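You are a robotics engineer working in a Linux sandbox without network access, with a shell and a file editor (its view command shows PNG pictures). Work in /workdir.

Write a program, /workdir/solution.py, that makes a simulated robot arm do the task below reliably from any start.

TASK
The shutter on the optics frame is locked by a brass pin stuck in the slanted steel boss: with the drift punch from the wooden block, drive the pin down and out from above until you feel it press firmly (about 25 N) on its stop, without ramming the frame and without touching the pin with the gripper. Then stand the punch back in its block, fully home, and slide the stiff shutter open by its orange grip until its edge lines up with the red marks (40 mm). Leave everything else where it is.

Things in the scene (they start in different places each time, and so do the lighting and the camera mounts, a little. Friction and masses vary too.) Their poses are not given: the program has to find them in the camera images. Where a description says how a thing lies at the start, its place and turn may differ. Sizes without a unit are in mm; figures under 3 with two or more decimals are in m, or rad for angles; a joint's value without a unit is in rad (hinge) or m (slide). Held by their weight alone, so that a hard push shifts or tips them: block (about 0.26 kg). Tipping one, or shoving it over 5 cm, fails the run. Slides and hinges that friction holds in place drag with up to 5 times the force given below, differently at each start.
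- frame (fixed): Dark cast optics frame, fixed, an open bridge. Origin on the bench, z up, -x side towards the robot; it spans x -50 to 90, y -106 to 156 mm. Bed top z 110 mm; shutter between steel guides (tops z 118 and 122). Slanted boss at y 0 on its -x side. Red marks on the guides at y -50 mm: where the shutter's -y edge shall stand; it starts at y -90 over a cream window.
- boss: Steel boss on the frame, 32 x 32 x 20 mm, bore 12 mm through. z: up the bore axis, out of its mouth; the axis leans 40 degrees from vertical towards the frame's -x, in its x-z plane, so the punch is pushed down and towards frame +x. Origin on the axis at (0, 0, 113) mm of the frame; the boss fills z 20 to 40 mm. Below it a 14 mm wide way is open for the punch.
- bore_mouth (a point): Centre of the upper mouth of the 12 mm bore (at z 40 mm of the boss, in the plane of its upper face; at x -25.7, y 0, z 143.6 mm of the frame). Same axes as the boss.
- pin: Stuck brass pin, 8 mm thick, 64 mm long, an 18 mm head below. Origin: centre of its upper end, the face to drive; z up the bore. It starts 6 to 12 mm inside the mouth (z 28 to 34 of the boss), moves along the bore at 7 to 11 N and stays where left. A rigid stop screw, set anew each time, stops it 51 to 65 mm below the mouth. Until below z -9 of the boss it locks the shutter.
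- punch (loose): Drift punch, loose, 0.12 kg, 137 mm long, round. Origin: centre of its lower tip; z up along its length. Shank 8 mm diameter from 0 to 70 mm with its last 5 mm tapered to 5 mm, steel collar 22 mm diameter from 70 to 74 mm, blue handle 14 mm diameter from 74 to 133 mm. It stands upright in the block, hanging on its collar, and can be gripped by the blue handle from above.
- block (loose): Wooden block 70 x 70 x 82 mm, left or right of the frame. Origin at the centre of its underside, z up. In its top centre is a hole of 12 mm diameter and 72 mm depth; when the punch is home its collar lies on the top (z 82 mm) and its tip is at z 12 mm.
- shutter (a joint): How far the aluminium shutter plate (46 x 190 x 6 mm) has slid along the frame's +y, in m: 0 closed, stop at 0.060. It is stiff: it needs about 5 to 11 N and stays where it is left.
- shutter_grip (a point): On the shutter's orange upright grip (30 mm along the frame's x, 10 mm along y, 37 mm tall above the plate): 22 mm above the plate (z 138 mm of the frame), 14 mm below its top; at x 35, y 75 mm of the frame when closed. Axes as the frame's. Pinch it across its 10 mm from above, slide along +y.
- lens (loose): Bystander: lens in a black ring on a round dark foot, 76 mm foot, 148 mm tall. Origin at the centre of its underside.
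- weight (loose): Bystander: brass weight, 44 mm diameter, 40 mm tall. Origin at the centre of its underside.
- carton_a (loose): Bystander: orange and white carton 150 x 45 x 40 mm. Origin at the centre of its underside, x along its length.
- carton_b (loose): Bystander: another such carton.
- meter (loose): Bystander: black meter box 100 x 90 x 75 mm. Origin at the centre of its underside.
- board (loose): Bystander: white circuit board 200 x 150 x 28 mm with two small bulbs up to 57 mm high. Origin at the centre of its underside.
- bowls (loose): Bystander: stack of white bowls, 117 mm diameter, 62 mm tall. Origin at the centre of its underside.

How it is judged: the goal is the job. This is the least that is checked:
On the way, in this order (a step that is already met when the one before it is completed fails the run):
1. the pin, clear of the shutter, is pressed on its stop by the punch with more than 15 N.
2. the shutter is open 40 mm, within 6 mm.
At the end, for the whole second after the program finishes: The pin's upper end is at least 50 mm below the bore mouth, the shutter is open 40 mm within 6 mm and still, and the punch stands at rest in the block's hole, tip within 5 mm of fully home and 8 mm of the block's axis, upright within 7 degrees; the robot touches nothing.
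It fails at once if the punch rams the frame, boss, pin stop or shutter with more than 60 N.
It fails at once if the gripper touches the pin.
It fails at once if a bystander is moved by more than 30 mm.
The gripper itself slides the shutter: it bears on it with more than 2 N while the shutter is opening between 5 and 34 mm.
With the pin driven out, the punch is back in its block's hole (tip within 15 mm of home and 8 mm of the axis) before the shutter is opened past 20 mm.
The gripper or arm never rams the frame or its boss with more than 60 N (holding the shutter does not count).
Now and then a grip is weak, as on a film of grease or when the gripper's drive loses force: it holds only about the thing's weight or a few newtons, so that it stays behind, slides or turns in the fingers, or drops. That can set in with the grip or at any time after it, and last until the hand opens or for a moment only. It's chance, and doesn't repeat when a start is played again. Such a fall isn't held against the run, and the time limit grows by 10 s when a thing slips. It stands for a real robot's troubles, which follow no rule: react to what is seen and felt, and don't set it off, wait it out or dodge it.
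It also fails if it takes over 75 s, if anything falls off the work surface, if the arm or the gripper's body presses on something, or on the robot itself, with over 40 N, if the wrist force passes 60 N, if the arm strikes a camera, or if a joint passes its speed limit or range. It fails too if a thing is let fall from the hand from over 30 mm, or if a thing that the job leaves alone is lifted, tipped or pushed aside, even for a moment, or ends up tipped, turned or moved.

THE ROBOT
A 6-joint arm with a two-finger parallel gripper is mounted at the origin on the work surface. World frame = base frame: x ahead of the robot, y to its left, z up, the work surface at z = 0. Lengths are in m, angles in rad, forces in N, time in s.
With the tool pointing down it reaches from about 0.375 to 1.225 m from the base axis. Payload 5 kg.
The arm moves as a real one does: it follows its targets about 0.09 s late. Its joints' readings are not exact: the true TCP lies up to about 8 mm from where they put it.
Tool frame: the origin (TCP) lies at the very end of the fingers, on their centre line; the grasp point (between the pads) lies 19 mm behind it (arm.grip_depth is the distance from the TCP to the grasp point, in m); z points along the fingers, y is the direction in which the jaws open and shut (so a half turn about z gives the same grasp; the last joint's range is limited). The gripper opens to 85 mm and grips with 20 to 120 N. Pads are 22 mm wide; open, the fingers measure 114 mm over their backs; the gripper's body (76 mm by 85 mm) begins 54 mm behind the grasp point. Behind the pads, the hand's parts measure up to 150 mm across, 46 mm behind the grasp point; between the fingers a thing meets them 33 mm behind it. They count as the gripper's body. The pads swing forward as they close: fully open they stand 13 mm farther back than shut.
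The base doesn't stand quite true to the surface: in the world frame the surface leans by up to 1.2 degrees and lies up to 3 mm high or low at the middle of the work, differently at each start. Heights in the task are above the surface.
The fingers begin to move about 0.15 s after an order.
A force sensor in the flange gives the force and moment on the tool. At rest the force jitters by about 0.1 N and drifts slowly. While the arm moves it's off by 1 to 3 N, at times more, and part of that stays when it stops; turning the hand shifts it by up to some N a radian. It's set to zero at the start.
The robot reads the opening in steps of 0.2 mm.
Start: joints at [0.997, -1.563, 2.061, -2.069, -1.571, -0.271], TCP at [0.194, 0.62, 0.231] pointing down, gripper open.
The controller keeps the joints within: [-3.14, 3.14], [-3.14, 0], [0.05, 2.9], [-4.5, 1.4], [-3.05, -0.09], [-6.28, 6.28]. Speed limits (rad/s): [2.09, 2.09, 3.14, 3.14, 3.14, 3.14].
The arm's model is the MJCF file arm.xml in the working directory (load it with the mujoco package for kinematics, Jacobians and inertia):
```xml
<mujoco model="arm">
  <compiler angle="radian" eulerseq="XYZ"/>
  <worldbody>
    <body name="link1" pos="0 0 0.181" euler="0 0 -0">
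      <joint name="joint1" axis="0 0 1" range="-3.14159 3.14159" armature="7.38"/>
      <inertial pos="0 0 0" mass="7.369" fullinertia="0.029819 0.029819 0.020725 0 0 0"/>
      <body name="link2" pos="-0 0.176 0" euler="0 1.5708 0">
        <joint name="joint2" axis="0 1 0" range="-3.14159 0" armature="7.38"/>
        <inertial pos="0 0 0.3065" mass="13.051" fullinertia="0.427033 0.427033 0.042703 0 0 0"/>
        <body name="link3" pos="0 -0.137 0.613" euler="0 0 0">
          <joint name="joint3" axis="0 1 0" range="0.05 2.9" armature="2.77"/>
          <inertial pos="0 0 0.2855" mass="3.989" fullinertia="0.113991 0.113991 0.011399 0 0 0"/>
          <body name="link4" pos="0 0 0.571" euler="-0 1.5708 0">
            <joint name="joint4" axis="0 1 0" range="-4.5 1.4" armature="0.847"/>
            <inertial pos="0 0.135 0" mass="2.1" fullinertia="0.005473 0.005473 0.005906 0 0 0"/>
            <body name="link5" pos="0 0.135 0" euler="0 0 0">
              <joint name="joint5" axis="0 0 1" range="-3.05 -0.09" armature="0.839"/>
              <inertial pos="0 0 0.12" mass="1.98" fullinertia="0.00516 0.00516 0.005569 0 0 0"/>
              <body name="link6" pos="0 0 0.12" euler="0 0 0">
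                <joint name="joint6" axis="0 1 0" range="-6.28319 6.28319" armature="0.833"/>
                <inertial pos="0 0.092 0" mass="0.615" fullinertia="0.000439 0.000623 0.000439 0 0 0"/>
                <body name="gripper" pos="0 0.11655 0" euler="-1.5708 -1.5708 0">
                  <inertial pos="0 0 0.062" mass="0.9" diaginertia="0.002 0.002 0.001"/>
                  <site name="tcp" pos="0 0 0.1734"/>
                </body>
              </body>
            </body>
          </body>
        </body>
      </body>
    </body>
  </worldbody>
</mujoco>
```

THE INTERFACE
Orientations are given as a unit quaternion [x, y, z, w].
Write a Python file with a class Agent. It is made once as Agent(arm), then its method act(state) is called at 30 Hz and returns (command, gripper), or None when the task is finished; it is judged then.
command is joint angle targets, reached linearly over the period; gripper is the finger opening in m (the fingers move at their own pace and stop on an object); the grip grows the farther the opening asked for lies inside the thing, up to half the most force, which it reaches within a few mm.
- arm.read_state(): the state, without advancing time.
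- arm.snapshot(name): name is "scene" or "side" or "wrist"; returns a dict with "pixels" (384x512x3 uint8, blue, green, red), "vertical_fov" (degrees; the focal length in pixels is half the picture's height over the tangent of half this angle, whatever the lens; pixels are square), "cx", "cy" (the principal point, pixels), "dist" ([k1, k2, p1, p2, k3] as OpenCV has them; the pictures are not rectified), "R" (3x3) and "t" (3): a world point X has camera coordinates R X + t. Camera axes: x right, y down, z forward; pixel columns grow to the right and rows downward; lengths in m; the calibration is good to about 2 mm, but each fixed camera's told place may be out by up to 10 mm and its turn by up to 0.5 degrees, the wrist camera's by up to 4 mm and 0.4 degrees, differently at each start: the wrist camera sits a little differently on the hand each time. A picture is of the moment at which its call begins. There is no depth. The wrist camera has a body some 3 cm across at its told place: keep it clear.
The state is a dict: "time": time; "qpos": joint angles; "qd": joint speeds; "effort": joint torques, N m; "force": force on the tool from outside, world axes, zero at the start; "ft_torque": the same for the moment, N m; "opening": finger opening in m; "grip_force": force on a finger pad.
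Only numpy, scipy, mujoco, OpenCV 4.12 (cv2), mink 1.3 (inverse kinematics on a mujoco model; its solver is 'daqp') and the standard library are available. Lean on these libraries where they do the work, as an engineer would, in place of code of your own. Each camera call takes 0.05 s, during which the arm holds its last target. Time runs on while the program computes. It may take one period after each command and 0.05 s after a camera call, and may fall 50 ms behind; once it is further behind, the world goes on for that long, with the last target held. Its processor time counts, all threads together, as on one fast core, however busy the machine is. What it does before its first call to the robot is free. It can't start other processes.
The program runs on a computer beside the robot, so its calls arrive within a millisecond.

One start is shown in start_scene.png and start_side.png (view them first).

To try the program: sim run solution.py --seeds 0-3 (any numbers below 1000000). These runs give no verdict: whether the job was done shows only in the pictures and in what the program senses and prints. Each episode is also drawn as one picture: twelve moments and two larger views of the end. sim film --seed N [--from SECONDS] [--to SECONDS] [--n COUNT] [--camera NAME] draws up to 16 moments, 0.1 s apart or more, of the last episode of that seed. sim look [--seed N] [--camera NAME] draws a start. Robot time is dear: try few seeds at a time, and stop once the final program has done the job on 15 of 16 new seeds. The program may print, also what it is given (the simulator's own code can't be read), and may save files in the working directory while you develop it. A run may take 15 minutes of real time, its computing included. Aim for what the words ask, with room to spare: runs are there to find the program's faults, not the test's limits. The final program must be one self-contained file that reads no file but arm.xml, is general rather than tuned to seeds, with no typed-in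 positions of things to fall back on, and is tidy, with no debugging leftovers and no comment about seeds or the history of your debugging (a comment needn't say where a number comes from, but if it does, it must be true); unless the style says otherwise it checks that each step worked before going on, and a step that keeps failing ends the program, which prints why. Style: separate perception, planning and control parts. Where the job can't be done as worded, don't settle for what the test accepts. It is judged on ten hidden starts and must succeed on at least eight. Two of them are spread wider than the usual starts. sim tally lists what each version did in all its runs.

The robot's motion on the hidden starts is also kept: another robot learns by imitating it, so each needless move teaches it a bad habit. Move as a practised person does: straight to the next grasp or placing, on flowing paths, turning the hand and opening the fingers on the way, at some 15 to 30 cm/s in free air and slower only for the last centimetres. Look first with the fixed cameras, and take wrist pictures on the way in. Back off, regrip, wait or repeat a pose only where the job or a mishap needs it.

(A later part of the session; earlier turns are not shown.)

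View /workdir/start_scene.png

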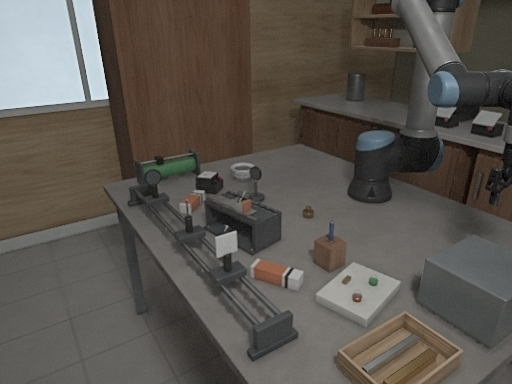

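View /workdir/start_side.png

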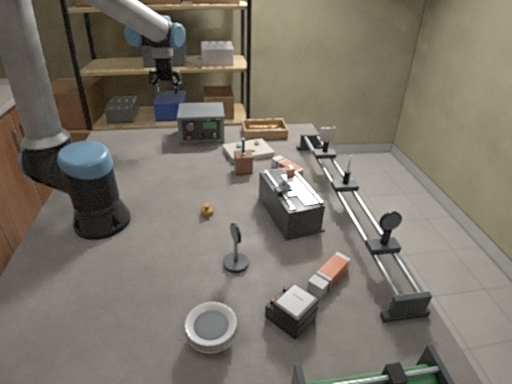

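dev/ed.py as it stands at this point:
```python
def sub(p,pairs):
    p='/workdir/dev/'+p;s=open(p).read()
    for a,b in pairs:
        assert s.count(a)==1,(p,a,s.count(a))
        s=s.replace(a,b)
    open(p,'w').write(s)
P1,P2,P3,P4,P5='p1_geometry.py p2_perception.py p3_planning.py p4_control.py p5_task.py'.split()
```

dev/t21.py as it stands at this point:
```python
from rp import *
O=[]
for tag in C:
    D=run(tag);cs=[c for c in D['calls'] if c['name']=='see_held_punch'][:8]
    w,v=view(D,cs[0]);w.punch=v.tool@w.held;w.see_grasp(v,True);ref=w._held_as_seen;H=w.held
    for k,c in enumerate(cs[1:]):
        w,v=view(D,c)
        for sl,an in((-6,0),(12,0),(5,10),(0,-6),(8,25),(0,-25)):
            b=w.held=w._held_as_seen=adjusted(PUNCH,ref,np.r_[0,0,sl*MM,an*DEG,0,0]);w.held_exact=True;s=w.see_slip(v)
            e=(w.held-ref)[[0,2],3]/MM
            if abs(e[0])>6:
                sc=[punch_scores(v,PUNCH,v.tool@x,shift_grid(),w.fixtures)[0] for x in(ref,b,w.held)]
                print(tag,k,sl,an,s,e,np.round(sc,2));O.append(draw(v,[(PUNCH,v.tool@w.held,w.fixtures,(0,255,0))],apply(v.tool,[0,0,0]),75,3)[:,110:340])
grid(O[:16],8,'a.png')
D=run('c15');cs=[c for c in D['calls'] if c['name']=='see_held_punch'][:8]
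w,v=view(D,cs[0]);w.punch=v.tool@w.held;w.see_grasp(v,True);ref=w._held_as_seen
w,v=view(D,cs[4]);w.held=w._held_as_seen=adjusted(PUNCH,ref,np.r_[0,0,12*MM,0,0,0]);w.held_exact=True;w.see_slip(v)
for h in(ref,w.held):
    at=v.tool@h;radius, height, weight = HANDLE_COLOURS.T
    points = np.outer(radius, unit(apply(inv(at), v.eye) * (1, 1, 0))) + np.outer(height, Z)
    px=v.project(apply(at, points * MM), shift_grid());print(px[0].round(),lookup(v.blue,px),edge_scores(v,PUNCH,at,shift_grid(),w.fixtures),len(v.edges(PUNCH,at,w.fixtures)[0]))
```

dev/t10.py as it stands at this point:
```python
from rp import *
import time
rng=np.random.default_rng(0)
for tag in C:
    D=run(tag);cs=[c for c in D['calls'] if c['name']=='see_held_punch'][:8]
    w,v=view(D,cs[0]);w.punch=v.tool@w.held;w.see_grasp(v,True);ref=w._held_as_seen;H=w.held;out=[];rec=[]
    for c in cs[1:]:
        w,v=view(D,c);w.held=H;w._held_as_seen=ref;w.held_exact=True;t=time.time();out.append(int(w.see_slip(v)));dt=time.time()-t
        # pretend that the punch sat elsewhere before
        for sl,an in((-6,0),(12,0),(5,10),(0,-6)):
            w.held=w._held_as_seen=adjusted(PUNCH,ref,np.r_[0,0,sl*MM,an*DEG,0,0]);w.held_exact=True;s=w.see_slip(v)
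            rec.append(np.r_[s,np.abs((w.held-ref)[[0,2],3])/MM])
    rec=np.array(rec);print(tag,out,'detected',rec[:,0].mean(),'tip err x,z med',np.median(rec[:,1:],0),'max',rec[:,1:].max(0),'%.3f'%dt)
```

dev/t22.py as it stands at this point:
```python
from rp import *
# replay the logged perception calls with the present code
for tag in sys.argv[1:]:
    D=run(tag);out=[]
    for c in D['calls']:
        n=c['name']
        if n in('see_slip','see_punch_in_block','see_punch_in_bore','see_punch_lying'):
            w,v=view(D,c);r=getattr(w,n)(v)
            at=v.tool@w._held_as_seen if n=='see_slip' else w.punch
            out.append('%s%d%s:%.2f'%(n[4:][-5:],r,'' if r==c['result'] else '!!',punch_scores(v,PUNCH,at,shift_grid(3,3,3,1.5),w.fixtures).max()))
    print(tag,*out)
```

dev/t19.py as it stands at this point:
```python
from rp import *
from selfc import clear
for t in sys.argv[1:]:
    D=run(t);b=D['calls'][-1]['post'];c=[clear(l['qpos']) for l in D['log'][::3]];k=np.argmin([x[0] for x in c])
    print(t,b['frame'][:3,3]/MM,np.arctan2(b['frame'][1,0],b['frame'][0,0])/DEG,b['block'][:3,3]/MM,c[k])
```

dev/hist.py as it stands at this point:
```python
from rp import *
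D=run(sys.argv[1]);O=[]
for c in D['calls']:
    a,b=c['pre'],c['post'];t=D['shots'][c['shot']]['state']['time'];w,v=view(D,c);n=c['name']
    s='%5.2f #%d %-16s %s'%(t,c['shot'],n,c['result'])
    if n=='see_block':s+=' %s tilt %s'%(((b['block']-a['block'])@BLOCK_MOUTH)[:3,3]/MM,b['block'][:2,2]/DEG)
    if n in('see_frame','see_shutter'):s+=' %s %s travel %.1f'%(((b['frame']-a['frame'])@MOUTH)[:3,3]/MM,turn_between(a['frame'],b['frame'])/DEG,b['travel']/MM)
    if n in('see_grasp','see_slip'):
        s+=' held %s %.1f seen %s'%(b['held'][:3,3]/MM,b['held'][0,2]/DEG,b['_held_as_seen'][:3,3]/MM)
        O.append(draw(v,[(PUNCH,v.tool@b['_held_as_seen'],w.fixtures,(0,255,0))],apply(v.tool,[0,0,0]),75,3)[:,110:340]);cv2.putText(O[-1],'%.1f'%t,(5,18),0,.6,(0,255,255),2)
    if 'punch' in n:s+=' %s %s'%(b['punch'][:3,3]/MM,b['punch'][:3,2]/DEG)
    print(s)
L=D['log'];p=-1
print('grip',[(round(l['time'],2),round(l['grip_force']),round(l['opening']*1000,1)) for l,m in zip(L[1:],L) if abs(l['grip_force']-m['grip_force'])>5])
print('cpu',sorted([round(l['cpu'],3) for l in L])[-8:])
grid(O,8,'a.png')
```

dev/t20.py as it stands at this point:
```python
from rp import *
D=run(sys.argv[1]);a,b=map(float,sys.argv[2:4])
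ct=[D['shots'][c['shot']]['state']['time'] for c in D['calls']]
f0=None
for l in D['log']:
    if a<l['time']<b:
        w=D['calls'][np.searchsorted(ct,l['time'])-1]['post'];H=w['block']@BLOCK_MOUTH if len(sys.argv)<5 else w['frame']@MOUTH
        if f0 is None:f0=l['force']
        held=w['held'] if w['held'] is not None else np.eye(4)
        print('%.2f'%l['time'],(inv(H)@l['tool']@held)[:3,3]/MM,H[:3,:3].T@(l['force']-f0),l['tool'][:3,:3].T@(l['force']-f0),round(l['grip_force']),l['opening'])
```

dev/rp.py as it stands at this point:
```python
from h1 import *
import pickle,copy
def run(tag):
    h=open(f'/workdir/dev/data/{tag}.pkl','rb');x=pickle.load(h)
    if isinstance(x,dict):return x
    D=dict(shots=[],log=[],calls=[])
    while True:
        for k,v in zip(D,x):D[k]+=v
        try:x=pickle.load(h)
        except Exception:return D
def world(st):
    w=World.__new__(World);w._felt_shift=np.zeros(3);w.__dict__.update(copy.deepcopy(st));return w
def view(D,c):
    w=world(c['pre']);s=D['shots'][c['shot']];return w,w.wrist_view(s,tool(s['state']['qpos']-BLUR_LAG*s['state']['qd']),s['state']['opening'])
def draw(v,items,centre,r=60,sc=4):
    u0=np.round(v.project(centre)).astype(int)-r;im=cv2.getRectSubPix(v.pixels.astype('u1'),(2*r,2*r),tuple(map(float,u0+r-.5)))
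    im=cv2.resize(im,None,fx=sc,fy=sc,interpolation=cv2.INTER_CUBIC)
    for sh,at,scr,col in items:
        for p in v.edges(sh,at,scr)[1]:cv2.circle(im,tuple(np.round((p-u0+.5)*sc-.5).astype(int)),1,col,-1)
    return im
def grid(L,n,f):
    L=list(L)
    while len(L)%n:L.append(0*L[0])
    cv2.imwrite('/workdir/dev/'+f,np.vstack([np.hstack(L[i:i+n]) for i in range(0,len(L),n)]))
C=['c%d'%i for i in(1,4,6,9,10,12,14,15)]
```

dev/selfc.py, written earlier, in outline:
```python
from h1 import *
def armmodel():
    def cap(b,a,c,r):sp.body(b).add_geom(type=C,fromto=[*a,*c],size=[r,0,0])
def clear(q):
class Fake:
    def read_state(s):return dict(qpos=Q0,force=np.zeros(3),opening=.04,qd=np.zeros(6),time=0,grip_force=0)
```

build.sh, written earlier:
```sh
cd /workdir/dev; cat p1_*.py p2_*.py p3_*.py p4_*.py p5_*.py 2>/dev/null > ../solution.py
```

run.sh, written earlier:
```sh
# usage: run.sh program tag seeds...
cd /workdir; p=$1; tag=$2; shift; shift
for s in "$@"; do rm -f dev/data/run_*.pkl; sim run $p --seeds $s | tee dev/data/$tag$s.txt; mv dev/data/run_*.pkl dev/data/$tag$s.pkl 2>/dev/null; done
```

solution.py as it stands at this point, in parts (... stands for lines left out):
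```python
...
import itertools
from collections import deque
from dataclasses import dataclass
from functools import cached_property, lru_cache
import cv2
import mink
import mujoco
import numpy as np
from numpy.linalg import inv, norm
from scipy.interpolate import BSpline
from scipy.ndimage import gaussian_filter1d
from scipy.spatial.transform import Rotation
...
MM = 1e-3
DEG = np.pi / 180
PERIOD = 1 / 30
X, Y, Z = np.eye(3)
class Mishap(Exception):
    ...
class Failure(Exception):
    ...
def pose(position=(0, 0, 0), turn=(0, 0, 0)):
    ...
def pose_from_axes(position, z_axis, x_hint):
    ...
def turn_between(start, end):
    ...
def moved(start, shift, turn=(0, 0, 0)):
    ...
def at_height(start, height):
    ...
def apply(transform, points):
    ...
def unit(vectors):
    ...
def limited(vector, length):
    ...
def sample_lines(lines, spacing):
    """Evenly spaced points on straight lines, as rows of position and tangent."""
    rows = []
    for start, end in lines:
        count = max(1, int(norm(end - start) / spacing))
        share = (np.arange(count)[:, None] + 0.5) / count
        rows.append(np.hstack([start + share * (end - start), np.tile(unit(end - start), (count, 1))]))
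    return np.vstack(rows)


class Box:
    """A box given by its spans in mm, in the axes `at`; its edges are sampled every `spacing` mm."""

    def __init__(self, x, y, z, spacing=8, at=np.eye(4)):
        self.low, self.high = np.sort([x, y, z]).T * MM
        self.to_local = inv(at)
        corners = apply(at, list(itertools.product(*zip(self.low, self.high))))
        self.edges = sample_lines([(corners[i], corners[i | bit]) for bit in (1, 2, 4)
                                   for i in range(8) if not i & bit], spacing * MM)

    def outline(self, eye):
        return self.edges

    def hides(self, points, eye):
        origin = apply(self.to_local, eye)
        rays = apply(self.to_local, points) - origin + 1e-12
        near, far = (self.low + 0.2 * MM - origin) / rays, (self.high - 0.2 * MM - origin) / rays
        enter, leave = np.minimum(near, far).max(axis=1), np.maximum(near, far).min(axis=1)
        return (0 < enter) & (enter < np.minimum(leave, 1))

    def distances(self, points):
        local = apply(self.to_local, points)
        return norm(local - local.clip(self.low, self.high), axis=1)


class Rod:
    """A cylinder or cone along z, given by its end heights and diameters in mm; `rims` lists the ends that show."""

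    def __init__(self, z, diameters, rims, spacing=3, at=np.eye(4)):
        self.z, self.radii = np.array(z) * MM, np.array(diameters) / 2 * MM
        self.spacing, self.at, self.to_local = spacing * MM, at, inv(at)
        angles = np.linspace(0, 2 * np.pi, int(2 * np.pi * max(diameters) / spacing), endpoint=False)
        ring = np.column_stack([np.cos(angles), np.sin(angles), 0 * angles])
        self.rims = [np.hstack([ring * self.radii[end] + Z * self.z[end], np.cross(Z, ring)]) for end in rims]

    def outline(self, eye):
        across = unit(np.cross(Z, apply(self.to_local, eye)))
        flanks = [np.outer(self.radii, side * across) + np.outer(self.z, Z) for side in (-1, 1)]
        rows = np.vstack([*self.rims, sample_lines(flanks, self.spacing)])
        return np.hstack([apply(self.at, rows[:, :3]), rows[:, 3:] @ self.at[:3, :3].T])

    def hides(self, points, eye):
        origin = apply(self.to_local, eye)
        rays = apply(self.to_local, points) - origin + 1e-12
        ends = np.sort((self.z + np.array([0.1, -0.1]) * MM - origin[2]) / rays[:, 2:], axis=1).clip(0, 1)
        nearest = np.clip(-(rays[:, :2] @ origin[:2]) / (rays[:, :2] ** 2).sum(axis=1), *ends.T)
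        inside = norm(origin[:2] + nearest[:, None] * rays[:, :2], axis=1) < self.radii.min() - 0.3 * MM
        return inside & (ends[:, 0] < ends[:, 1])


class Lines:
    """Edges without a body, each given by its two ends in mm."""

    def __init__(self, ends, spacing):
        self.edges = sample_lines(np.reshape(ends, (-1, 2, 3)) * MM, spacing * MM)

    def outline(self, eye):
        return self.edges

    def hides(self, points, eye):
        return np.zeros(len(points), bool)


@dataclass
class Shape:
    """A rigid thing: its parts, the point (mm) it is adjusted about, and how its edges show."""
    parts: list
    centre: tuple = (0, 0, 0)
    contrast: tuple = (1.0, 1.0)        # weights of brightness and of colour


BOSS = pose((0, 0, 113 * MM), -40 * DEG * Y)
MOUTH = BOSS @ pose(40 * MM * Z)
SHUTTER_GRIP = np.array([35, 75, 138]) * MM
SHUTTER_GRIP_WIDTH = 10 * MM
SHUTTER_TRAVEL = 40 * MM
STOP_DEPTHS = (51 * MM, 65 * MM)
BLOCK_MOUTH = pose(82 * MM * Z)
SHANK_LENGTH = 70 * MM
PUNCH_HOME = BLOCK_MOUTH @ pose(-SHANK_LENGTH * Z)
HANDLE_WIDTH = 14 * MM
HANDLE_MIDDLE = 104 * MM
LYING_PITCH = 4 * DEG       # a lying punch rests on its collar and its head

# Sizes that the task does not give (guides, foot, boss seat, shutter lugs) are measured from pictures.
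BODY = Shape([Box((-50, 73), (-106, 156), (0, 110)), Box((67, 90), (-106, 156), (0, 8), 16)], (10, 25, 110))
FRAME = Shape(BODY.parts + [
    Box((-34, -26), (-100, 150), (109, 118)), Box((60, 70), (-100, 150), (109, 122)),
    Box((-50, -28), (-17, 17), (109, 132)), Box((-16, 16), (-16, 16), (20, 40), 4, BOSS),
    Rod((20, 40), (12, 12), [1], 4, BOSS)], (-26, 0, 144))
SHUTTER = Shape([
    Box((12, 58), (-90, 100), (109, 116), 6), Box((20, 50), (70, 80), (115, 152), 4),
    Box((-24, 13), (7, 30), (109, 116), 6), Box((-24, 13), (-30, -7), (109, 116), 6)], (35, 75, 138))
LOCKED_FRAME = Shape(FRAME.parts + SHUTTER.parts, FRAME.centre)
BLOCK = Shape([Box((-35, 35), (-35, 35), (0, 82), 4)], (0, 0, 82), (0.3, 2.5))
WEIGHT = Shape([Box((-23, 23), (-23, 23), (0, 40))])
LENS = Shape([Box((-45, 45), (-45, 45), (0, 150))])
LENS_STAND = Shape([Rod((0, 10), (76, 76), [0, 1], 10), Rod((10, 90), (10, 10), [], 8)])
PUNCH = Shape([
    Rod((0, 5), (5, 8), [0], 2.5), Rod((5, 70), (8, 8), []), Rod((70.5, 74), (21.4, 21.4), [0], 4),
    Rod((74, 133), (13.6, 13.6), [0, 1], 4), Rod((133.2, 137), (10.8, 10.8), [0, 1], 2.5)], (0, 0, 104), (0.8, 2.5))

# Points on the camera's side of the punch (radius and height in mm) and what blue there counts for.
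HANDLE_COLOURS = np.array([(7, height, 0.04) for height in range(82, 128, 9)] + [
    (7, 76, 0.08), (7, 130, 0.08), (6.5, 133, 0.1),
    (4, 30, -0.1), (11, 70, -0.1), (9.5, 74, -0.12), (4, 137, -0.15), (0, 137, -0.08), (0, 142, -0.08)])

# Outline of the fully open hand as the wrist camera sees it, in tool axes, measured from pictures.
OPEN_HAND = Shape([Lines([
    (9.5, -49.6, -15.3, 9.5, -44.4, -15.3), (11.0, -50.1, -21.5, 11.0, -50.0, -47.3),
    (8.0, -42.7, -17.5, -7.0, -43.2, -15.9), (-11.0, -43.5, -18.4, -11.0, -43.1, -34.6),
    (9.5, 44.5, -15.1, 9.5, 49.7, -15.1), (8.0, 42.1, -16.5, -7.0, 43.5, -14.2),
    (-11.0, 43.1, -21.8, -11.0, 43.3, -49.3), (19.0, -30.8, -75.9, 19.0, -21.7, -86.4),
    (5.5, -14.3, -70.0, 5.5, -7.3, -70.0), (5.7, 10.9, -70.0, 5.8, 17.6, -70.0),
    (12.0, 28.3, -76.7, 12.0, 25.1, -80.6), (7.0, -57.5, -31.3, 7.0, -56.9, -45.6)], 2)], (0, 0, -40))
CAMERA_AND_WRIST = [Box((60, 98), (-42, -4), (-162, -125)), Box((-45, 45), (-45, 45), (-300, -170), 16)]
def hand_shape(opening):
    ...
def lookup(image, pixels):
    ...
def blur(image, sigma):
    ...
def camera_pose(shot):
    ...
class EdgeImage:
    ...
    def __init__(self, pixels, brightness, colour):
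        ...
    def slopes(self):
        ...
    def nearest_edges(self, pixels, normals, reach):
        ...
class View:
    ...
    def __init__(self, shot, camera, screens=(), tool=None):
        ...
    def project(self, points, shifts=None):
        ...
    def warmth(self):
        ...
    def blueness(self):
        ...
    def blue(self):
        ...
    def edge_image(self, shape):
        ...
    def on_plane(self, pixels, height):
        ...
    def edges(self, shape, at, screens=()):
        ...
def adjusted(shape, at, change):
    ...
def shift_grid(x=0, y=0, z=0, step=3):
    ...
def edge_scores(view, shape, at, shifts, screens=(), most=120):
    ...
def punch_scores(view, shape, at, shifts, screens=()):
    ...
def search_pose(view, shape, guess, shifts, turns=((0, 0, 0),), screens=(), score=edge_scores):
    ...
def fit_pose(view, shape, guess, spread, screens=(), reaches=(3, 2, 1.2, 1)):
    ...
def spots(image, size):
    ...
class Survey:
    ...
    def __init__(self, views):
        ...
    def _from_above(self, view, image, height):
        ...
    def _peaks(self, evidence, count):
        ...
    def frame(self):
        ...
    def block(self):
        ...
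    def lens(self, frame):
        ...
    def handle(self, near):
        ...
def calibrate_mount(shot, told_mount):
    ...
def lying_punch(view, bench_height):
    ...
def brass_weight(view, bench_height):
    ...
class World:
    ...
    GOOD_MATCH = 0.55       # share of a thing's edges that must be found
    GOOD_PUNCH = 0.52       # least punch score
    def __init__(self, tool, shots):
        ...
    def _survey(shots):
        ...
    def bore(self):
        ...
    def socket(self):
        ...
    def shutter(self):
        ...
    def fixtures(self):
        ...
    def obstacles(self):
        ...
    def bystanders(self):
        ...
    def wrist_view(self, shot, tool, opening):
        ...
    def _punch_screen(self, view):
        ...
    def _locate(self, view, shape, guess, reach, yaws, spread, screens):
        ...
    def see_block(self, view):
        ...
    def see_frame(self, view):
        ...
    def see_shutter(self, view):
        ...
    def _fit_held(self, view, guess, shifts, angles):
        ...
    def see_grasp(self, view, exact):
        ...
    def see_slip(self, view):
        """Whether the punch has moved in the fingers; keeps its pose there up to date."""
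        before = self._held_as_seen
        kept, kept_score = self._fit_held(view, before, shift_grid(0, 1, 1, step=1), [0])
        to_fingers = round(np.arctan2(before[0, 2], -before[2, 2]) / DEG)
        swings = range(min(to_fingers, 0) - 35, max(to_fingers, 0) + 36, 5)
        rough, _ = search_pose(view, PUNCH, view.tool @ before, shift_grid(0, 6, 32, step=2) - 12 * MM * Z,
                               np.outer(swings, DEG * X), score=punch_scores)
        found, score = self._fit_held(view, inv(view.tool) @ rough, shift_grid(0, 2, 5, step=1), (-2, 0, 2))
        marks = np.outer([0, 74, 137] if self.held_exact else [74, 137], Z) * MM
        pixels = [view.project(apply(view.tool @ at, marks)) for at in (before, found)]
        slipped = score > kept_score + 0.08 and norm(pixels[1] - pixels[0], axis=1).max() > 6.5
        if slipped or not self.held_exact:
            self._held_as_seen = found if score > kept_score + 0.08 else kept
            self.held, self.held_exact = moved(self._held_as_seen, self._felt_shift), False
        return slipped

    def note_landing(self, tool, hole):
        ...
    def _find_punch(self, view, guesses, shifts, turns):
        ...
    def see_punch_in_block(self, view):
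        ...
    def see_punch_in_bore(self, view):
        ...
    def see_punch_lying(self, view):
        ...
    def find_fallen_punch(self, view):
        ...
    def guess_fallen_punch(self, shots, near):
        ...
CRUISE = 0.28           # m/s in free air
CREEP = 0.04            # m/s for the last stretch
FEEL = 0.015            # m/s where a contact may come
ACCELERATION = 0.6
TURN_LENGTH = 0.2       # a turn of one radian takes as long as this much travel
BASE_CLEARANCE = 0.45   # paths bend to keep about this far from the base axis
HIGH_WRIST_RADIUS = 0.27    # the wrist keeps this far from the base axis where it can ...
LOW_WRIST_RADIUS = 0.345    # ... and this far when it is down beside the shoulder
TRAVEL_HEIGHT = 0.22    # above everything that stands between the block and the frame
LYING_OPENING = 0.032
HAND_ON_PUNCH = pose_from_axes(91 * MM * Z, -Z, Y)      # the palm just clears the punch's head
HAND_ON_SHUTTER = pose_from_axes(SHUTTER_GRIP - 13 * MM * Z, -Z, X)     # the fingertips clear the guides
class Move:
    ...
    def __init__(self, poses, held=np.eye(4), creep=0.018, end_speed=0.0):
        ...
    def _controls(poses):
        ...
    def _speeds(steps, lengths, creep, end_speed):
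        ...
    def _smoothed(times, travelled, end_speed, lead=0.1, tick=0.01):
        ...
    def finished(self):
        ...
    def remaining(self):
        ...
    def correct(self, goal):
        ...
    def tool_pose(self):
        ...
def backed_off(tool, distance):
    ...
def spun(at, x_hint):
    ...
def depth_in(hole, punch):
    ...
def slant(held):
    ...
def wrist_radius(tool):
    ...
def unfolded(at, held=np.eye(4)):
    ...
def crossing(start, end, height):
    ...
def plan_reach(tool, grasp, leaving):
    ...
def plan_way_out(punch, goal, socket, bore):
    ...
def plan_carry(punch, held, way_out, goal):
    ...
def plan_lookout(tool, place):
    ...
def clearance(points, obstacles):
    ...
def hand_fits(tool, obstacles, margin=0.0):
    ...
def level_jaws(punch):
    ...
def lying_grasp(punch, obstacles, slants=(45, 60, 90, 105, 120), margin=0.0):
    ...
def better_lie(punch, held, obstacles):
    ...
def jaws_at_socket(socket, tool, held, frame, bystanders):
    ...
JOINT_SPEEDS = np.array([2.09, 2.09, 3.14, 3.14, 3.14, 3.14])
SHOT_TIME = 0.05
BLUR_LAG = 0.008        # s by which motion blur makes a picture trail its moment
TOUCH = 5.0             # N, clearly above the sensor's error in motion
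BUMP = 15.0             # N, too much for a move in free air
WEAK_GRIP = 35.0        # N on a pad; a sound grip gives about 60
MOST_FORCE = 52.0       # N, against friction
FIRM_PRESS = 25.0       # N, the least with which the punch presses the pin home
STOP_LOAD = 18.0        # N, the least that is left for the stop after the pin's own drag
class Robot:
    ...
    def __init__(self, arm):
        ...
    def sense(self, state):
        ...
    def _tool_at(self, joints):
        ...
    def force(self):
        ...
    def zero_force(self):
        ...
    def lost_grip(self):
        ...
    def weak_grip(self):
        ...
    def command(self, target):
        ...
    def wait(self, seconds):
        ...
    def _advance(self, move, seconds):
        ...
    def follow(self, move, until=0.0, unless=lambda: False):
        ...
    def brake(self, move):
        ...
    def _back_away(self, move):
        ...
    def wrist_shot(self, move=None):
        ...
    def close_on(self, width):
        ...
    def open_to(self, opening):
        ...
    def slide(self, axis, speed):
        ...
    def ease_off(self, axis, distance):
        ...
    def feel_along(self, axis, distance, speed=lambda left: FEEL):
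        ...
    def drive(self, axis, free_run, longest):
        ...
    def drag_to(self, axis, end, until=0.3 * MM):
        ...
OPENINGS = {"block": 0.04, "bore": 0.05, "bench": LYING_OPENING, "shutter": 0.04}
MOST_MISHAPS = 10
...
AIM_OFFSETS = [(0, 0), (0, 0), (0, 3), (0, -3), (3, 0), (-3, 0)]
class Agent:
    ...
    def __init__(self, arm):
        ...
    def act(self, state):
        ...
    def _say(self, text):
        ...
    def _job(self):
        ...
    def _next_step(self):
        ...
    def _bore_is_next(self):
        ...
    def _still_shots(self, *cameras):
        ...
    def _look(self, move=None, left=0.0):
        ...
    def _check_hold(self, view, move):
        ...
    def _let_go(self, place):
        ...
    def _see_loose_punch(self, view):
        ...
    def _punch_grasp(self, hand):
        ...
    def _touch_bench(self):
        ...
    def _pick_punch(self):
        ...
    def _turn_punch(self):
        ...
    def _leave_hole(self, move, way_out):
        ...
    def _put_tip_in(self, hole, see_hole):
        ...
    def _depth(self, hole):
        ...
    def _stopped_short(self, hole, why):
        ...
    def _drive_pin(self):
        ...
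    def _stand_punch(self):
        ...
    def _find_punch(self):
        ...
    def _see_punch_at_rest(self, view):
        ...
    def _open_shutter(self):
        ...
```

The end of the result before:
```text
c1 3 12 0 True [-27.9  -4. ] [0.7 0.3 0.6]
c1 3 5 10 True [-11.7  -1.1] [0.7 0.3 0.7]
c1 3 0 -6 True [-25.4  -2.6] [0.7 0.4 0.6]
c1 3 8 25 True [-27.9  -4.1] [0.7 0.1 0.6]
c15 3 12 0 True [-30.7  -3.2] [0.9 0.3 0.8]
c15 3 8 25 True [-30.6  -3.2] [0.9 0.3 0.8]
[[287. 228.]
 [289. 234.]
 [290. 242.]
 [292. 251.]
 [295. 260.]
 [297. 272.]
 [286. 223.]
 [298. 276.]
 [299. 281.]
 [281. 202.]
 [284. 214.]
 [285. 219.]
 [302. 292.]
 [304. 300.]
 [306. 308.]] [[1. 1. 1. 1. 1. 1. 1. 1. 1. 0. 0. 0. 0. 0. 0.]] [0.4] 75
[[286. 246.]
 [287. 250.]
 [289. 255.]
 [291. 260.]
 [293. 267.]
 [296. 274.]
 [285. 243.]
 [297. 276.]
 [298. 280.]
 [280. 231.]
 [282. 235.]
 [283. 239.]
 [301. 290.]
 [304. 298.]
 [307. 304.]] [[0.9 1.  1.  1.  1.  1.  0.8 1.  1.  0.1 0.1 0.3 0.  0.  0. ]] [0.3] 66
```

```bash
cd /workdir/dev; python - <<'E'
from ed import *
sub(P1,[("(4, 30, -0.1), (11, 70, -0.1), ","(0, 15, -0.15), ")])
E
cd /workdir; sh dev/build.sh; cd dev; sed -i '/^D=run(.c15/,$d' t21.py; python t21.py; python t10.py; python t22.py n1 n39 d3
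```

```text
c1 0 12 0 True [-35.4  -5.4] [0.6 0.2 0.6]
c1 0 8 25 True [-35.4  -5.5] [0.6 0.1 0.6]
c1 1 12 0 True [-33.8  -5.8] [0.7 0.3 0.7]
c1 3 12 0 True [-27.9  -4. ] [0.7 0.3 0.6]
c1 3 5 10 True [-11.7  -1.1] [0.7 0.3 0.7]
c1 3 0 -6 True [-23.1  -0.8] [0.7 0.4 0.6]
c1 3 8 25 True [-27.9  -4.1] [0.7 0.1 0.6]
c15 3 12 0 True [-30.7  -3.2] [0.9 0.4 0.8]
c15 3 8 25 True [-30.6  -3.2] [0.9 0.3 0.8]
c1 [0, 0, 0, 0, 0, 0, 0] detected 1.0 tip err x,z med [1.1 0.4] max [35.4  5.8] 0.049
c4 [0, 0, 0, 0, 0, 0, 0] detected 1.0 tip err x,z med [1.3 1.1] max [3.2 2.3] 0.046
c6 [0, 0, 0, 0, 0, 0, 0] detected 0.7857142857142857 tip err x,z med [0.5 2.7] max [2.2 6. ] 0.047
c9 [0, 0, 0, 0, 0, 0, 0] detected 0.7857142857142857 tip err x,z med [0.6 1.7] max [5.4 7.2] 0.046
c10 [0, 0, 0, 0, 0, 0, 0] detected 1.0 tip err x,z med [0.4 0.4] max [1.  0.8] 0.045
c12 [0, 0, 0, 0, 0, 0, 0] detected 1.0 tip err x,z med [0.3 1.8] max [3.4 2.6] 0.049
c14 [0, 0, 0, 0, 0, 0, 0] detected 0.9285714285714286 tip err x,z med [0.5 1.3] max [2.1 6. ] 0.048
c15 [0, 0, 0, 0, 0, 0, 0] detected 0.8928571428571429 tip err x,z med [0.4 0.9] max [30.7  6. ] 0.046
n1 slip0:0.70 slip0:0.72 slip0:0.69 slip0:0.60 slip0:0.72 slip0:0.79 slip0:0.70 block1:0.69
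n39 slip0:1.04 slip0:0.94 slip0:0.83 slip0:0.94 slip0:0.87 slip0:0.97 slip0:0.95 block1:1.03
d3 slip0:1.01 block0:0.17 _bore0:0.17 block0:0.01 _bore0:0.01 lying1:0.82 lying1:0.83 slip0:0.92 slip0:0.89 slip0:0.98 slip0:0.96 slip0:0.94 slip0:0.98 slip0:1.01 slip0:0.93 slip0:0.91 slip0:0.99 slip0:0.93 slip0:1.04 slip0:1.01 block1:1.08
```

```bash
cd /workdir/dev; python - <<'E'
from ed import *
sub(P1,[("""(6.5, 133, 0.1),
    (0, 15, -0.15), (9.5""","""(6.5, 133, 0.1),
    (9.5""")])
sub(P2,[("""        swings = range(min(to_fingers, 0) - 35, max(to_fingers, 0) + 36, 5)
        rough, _ = search_pose(view, PUNCH, view.tool @ before, shift_grid(0, 6, 32, step=2) - 12 * MM * Z,
                               np.outer(swings, DEG * X), score=punch_scores)
        found, score = self._fit_held(view, inv(view.tool) @ rough, shift_grid(0, 2, 5, step=1), (-2, 0, 2))
""","""        slides = shift_grid(0, 6, 32, step=2) - 12 * MM * Z
        options = []
        for swing in range(min(to_fingers, 0) - 35, max(to_fingers, 0) + 36, 5):
            rough, score = search_pose(view, PUNCH, view.tool @ before, slides, [swing * DEG * X], score=punch_scores)
            doubt = min(0.006 * abs(swing), 0.12)       # it slides more readily than it swings
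            options.append((score - doubt, doubt, inv(view.tool) @ rough))
        _, doubt, rough = max(options, key=lambda option: option[0])
        found, score = self._fit_held(view, rough, shift_grid(0, 2, 5, step=1), (-2, 0, 2))
        better = score - doubt > kept_score + 0.08
"""),
("slipped = score > kept_score + 0.08 and norm","slipped = better and norm"),
("found if score > kept_score + 0.08 else kept","found if better else kept")])
E
cd /workdir; sh dev/build.sh; cd dev; python t21.py; python t10.py; python t22.py n1 n39 d3
```

```text
c1 0 8 25 True [-35.4  -5.5] [0.6 0.1 0.6]
c1 0 0 -25 True [-35.3  -5.7] [ 0.6 -0.1  0.6]
c1 1 0 -25 True [-33.7  -6.1] [0.7 0.1 0.7]
c1 3 12 0 True [-11.9  -0.5] [0.7 0.3 0.7]
c1 3 5 10 True [-11.7  -1.1] [0.7 0.3 0.7]
c1 3 0 -6 True [-13.4  -0.2] [0.7 0.4 0.7]
c1 3 8 25 True [-27.9  -4.1] [0.7 0.1 0.6]
c1 3 0 -25 True [-27.7  -4.2] [ 0.7 -0.   0.6]
c15 3 8 25 True [-30.6  -3.2] [0.9 0.3 0.8]
c1 [0, 0, 0, 0, 0, 0, 0] detected 1.0 tip err x,z med [1.  0.4] max [13.4  1.9] 0.051
c4 [0, 0, 0, 0, 0, 0, 0] detected 1.0 tip err x,z med [1.2 0.9] max [3.2 1.5] 0.053
c6 [0, 0, 0, 0, 0, 0, 0] detected 0.7857142857142857 tip err x,z med [0.5 2.7] max [2.2 6. ] 0.055
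c9 [0, 0, 0, 0, 0, 0, 0] detected 0.7857142857142857 tip err x,z med [0.6 1.7] max [5.4 7.2] 0.051
c10 [0, 0, 0, 0, 0, 0, 0] detected 1.0 tip err x,z med [0.4 0.4] max [1.  0.8] 0.049
c12 [0, 0, 0, 0, 0, 0, 0] detected 1.0 tip err x,z med [0.3 1.8] max [3.4 2.6] 0.037
c14 [0, 0, 0, 0, 0, 0, 0] detected 0.9285714285714286 tip err x,z med [0.5 1.3] max [2.1 6. ] 0.037
c15 [0, 0, 0, 0, 0, 0, 0] detected 0.8928571428571429 tip err x,z med [0.4 0.9] max [1.3 6. ] 0.038
n1 slip0:0.70 slip0:0.72 slip0:0.69 slip0:0.60 slip0:0.72 slip0:0.79 slip0:0.70 block1:0.69
n39 slip0:1.04 slip0:0.94 slip0:0.83 slip0:0.94 slip0:0.87 slip0:0.97 slip0:0.95 block1:1.03
d3 slip0:1.01 block0:0.17 _bore0:0.17 block0:0.01 _bore0:0.01 lying1:0.82 lying1:0.83 slip0:0.92 slip0:0.89 slip0:0.98 slip0:0.96 slip0:0.94 slip0:0.98 slip0:1.01 slip0:0.93 slip0:0.91 slip0:0.99 slip0:0.93 slip0:1.04 slip0:1.01 block1:1.08
```

```bash
cd /workdir/dev; echo '{"after":"Pin","delay":1.6,"dur":0.4,"open":0.02}' > inject.json; sh run.sh dev/inject.py d 100; echo '{"after":"Pin","delay":0.15,"dur":0.8,"open":0.03}' > inject.json; sh run.sh dev/inject.py d 101
```

```text
seed 100: stopped at 20.18 s: the arm or the gripper's body pressed on something with over 40 N (gripper body on optical_bench_c6) (20.18 s, 0.41 s of it while the program computed)
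  peaks (forces smoothed over 0.04 s; joint_speed as a share of its limit): {'wrist_N': 49.98, 'joint_speed': 0.44}
  printed:
      5.4 s  Punch gripped.
     13.2 s  Pin 63.6 mm deep, pressed with 26.1 N after a drag of 9.1 N.
     15.7 s  Mishap: the fingers closed on nothing.
     17.6 s  Punch found: bench.
seed 100 drawn, picture: /workdir/pics/film_97_100.png
1 run
seed 101: stopped at 13.06 s: the arm or the gripper's body pressed on something with over 40 N (13.06 s, 0.12 s of it while the program computed)
  peaks (forces smoothed over 0.04 s; joint_speed as a share of its limit): {'wrist_N': 8.73, 'joint_speed': 0.53}
  printed:
      5.3 s  Punch gripped.
      5.7 s  Mishap: the grip went weak.
      7.0 s  Punch 82.0 mm deep in its block.
      8.0 s  Punch gripped.
seed 101 drawn, picture: /workdir/pics/film_98_101.png
1 run
```

```bash
cd /workdir/dev; python t19.py d101 d100; python hist.py d101; python t20.py d101 5.2 8.2 | awk 'NR%2'; python - <<'E'
from rp import *
from selfc import clear
D=run('d101')
for l in D['log'][-100::5]:print('%.2f'%l['time'],l['qpos'].round(2),l['effort'].round(0),l['force'].round(1),clear(l['qpos']),wrist_radius(l['tool']))
E
cd ..; sim film --seed 101 --from 12.4 --to 13.1 --n 4 --camera side
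```

View /workdir/pics/film_98_101.png

View /workdir/pics/film_97_100.png

```text
d101 [463.5 -27.9   1.9] -10.988005702860072 [ 350.4 -269.3    1.7] (-0.008519800442131242, (0, 4))
d100 [643.2  14.    5.6] -16.00268229871001 [ 501.9 -275.2    5.6] (0.11519045413029093, (3, 7))
 3.91 #3 see_block        True [5.7 7.7 2.4] tilt [-0.4  0.2]
 4.53 #4 see_block        True [-1.1 -1.6 -0.8] tilt [-0.5  0.3]
 5.31 #5 see_grasp        None held [ 0.1 -0.  91.1] -0.0 seen [-0.   0.1 91.6]
 5.72 #6 see_slip         True held [-1.2  0.2 99.5] 0.8 seen [-1.2  0.2 99.5]
 8.04 #7 see_grasp        None held [-0.1  0.1 91.7] 0.2 seen [-0.1  0.1 91.7]
 8.72 #8 see_slip         False held [-0.7  0.4 92.6] 0.4 seen [-0.7  0.4 92.6]
 9.91 #9 see_slip         False held [-0.5  0.7 92.8] 0.4 seen [-0.5  0.7 92.8]
 9.91 #9 see_frame        True [ 0.5  5.8 -0.2] [-1.  -1.3  1. ] travel 0.0
10.59 #10 see_slip         False held [-0.9  0.5 92.6] 0.6 seen [-0.9  0.5 92.6]
10.59 #10 see_frame        True [-1.1  2.6 -0.5] [-0.1 -0.4  0. ] travel 0.0
grip [(5.28, 58, 12.6), (5.53, 19, 13.5), (5.56, 10, 13.7), (7.21, 0, 15.1), (8.01, 58, 12.6)]
cpu [0.016, 0.021, 0.029, 0.049, 0.058, 0.063, 0.081, 0.183]
5.21 [-0.  0. 21.] [0. 0. 0.] [0. 0. 0.] 0 0.019106
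5.28 [ 0.  -0.1 21.1] [0.2 0.3 2.2] [ 0.3  0.1 -2.2] 58 0.012582
5.39 [  0.1  -0.  -70. ] [-0.3 -0.1  2. ] [-0.1 -0.3 -2. ] 58 0.012582
5.46 [  0.    0.  -69.9] [ 0.  -0.8 -0.7] [-0.8  0.2  0.7] 58 0.012582
5.53 [ -0.1   0.2 -69.4] [-0.  -1.1 -2.6] [-1.1  0.2  2.6] 19 0.013514
5.59 [ -0.1   0.3 -67.4] [ 0.1 -1.  -1.8] [-0.9  0.3  1.8] 9 0.013747
5.66 [ -0.1   0.2 -64.6] [-0.3  0.2 -1.1] [ 0.1 -0.3  1.1] 8 0.013747
5.72 [  0.    0.  -62.6] [-0.   0.3 -0.2] [ 0.3 -0.1  0.2] 8 0.013747
5.84 [  0.1  -1.3 -70.4] [-0.3 -0.4  0. ] [-0.4 -0.2 -0. ] 8 0.013747
5.91 [  0.1  -1.3 -70.8] [-0.5 -0.3  0.6] [-0.4 -0.5 -0.6] 8 0.013747
5.97 [  0.   -1.2 -71.4] [-1.  -0.5  0.5] [-0.7 -0.9 -0.5] 8 0.013747
6.04 [  0.1  -1.3 -72. ] [-0.7 -0.1  0.8] [-0.2 -0.7 -0.8] 8 0.013747
6.11 [  0.1  -1.3 -72.7] [-0.8 -0.3  0.9] [-0.4 -0.7 -0.9] 8 0.013747
6.17 [  0.   -1.3 -73.4] [-0.5 -0.4  1. ] [-0.4 -0.4 -1. ] 8 0.013747
6.24 [  0.   -1.2 -74. ] [-0.4 -0.2  0.7] [-0.3 -0.3 -0.7] 8 0.013747
6.31 [  0.1  -1.2 -74.7] [-0.1 -0.2  0.1] [-0.2 -0.  -0.1] 8 0.013747
6.38 [  0.1  -1.3 -75.4] [-0.1 -0.3  0.7] [-0.3 -0.  -0.7] 8 0.013747
6.44 [  0.   -1.2 -76.1] [ 0.4 -0.9  0.6] [-0.8  0.5 -0.6] 8 0.013747
6.51 [  0.1  -1.3 -76.7] [ 0.  -0.8  0.7] [-0.8  0.1 -0.7] 8 0.013747
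6.58 [  0.1  -1.3 -77.4] [ 0.2 -0.6  0.9] [-0.6  0.3 -0.9] 8 0.013747
6.64 [  0.1  -1.3 -78. ] [-0.1 -0.7  1.1] [-0.7  0.  -1.1] 8 0.013747
6.71 [  0.1  -1.2 -78.7] [1.  0.2 1.5] [ 0.3  0.9 -1.5] 8 0.013747
6.78 [  0.1  -1.3 -79.4] [0.4 0.1 1.1] [ 0.2  0.4 -1.1] 8 0.013747
6.84 [  0.1  -1.2 -80.1] [ 0.9 -0.1  1.7] [ 0.1  0.9 -1.7] 8 0.013747
6.91 [  0.1  -1.3 -80.7] [ 0.2 -0.8  0.7] [-0.7  0.3 -0.7] 8 0.013747
6.97 [  0.1  -1.3 -81.4] [ 0.4 -0.5  0.9] [-0.4  0.5 -0.9] 8 0.013747
7.04 [  0.1  -1.3 -82. ] [-0.  -0.6  1.1] [-0.6  0.1 -1.1] 8 0.013747
7.11 [  0.1  -1.3 -82.6] [ 0.  -0.1  0.5] [-0.1  0.  -0.5] 8 0.013747
7.17 [  0.   -1.2 -82.8] [ 0.1 -0.4  1.1] [-0.4  0.2 -1.1] 8 0.013747
7.24 [  0.   -1.2 -82.9] [-0.1 -0.4  0.3] [-0.4  0.  -0.3] 0 0.019572
7.31 [  0.   -1.2 -82.9] [-0.7 -0.1  0.1] [-0.2 -0.7 -0.1] 0 0.029591
7.38 [ -0.   -1.2 -82.9] [-0.6 -0.1  0.2] [-0.2 -0.6 -0.2] 0 0.038911
7.44 [ -0.   -1.1 -82.6] [-0.7 -0.4 -0.5] [-0.5 -0.6  0.5] 0 0.040076
7.51 [ -0.1  -1.1 -81.5] [-0.3 -0.2 -1.1] [-0.3 -0.3  1.1] 0 0.040076
7.58 [ -0.   -1.2 -80. ] [-0.8  0.   0.1] [-0.1 -0.8 -0.1] 0 0.040076
7.64 [  0.   -1.2 -79. ] [-0.9 -0.4 -0.1] [-0.6 -0.9  0.1] 0 0.040076
7.71 [  0.   -1.3 -78.6] [-0.4  0.2 -1. ] [ 0.1 -0.4  1. ] 0 0.040076
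7.78 [  0.   -1.2 -78.5] [-0.3 -0.5 -0.5] [-0.6 -0.2  0.5] 0 0.040076
7.84 [  0.   -1.2 -78.5] [-0.1 -0.1 -0.7] [-0.1 -0.1  0.7] 0 0.034018
7.91 [  0.   -1.2 -78.5] [-0.2 -0.5 -0.6] [-0.5 -0.1  0.6] 0 0.024232
7.97 [  0.   -1.2 -78.5] [-0.1 -0.5 -0.7] [-0.5 -0.1  0.7] 0 0.014213
8.04 [  0.1  -1.3 -78.4] [-0.7  0.6  2. ] [ 0.5 -0.8 -2. ] 58 0.012582
8.16 [  0.2  -0.2 -70.6] [-0.3 -0.1  1.4] [-0.2 -0.2 -1.4] 58 0.012582
9.64 [-0.9 -2.3  2.5 -1.8 -1.4 -2.3] [  4.  16. -45.  -5.   0.   0.] [-0.9 -1.1 -0.6] (0.13125327165690037, (3, 7)) 0.3146966090107442
9.81 [-0.8 -2.4  2.5 -1.9 -1.4 -2.2] [-10.  14. -41.  -6.   1.  -1.] [ 0.  -0.7  3.8] (0.1336187485419621, (3, 7)) 0.283588848894216
10.03 [-0.8 -2.6  2.6 -1.9 -1.3 -2.2] [-43. -24. -29.  -3.   5.  -3.] [ 1.3 -0.7  1.4] (0.1325034151400217, (1, 8)) 0.23549848367702905
10.19 [-0.9 -2.8  2.7 -1.9 -1.2 -2.2] [-13.  37. -50.  -2.   1.  -1.] [ 0.4 -1.1 -2.2] (0.08980135571213219, (1, 8)) 0.20391847210026176
10.36 [-1.1 -2.9  2.7 -1.8 -1.1 -2.3] [ 13.  67. -53.  -5.  -0.   1.] [ 0.4 -0.4 -1.9] (0.053526111973954356, (1, 8)) 0.18644852896484457
10.53 [-1.1 -3.   2.8 -1.7 -1.  -2.4] [ 22.  74. -48.  -7.  -0.   2.] [ 0.8 -0.3 -2.2] (0.03378747597321486, (1, 8)) 0.17999708587982516
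10.74 [-1.2 -3.1  2.8 -1.7 -1.  -2.4] [-24.  22. -46.  -0.   2.  -2.] [ 1.1 -1.5 -1.7] (0.029013188935946684, (1, 8)) 0.17896073744940474
10.91 [-1.2 -3.1  2.8 -1.7 -1.  -2.4] [  0.  55. -48.  -4.   1.  -0.] [ 0.4  0.1 -2.4] (0.02757746530235878, (1, 8)) 0.17882467017926443
11.07 [-1.1 -3.1  2.8 -1.8 -1.  -2.4] [  1.  50. -47.  -5.   1.  -0.] [ 0.6 -0.1 -2.2] (0.033234004447375516, (1, 8)) 0.1803594457401812
11.24 [-1.1 -3.   2.8 -1.9 -1.  -2.4] [  1.  50. -47.  -5.   1.  -0.] [-0.3 -0.4 -2.2] (0.038608730100195755, (1, 8)) 0.1819208304282229
11.41 [-1.1 -3.   2.8 -1.9 -1.  -2.3] [  1.  49. -47.  -5.   1.  -0.] [ 0.1  0.2 -1.4] (0.03412671259610697, (0, 4)) 0.1834806252127728
11.57 [-1.1 -3.   2.8 -1.9 -1.  -2.3] [  1.  49. -47.  -5.   1.  -0.] [ 0.1 -0.3 -1.6] (0.029803543941586103, (0, 4)) 0.18504126775815416
11.74 [-1.1 -3.   2.8 -2.  -1.  -2.3] [  1.  48. -48.  -5.   1.  -0.] [-0.3 -0.9 -1.3] (0.025819215812842522, (0, 4)) 0.1866025040151679
11.91 [-1.  -2.9  2.8 -2.  -1.1 -2.3] [  5.  53. -47.  -5.   1.   0.] [-0.   0.1 -1.2] (0.021926710698663893, (0, 4)) 0.1882466747679568
12.07 [-1.  -2.9  2.9 -2.1 -1.1 -2.2] [  0.  49. -44.  -4.   1.  -0.] [-6.7  1.3  4.5] (0.016504894005961418, (0, 4)) 0.19085813001124693
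12.24 [-1.  -2.9  2.9 -2.1 -1.1 -2.2] [  0.  47. -44.  -4.   1.  -0.] [-5.9  0.3  3.9] (0.010639646595886676, (0, 4)) 0.1939261056794944
12.41 [-0.9 -2.8  2.9 -2.2 -1.1 -2.2] [  0.  46. -44.  -4.   1.  -0.] [-5.8  1.7  4.2] (0.005259334270797472, (0, 4)) 0.19703826600302066
12.57 [-0.9 -2.8  2.9 -2.3 -1.1 -2.2] [  1.  45. -43.  -4.   1.  -0.] [-6.1  0.8  4.2] (0.00039566054888584556, (0, 4)) 0.20016262881984928
12.74 [-0.9 -2.7  2.9 -2.3 -1.1 -2.1] [  0.  43. -43.  -4.   1.  -0.] [-5.5  1.6  5.5] (-0.003960636319593369, (0, 4)) 0.2032823125981885
12.91 [-0.9 -2.7  2.9 -2.4 -1.1 -2.1] [  0.  41. -42.  -4.   1.  -0.] [-5.8  0.8  4.8] (-0.007850436208771405, (0, 4)) 0.2063751402743323
picture: /workdir/pics/part_0_101.png
```

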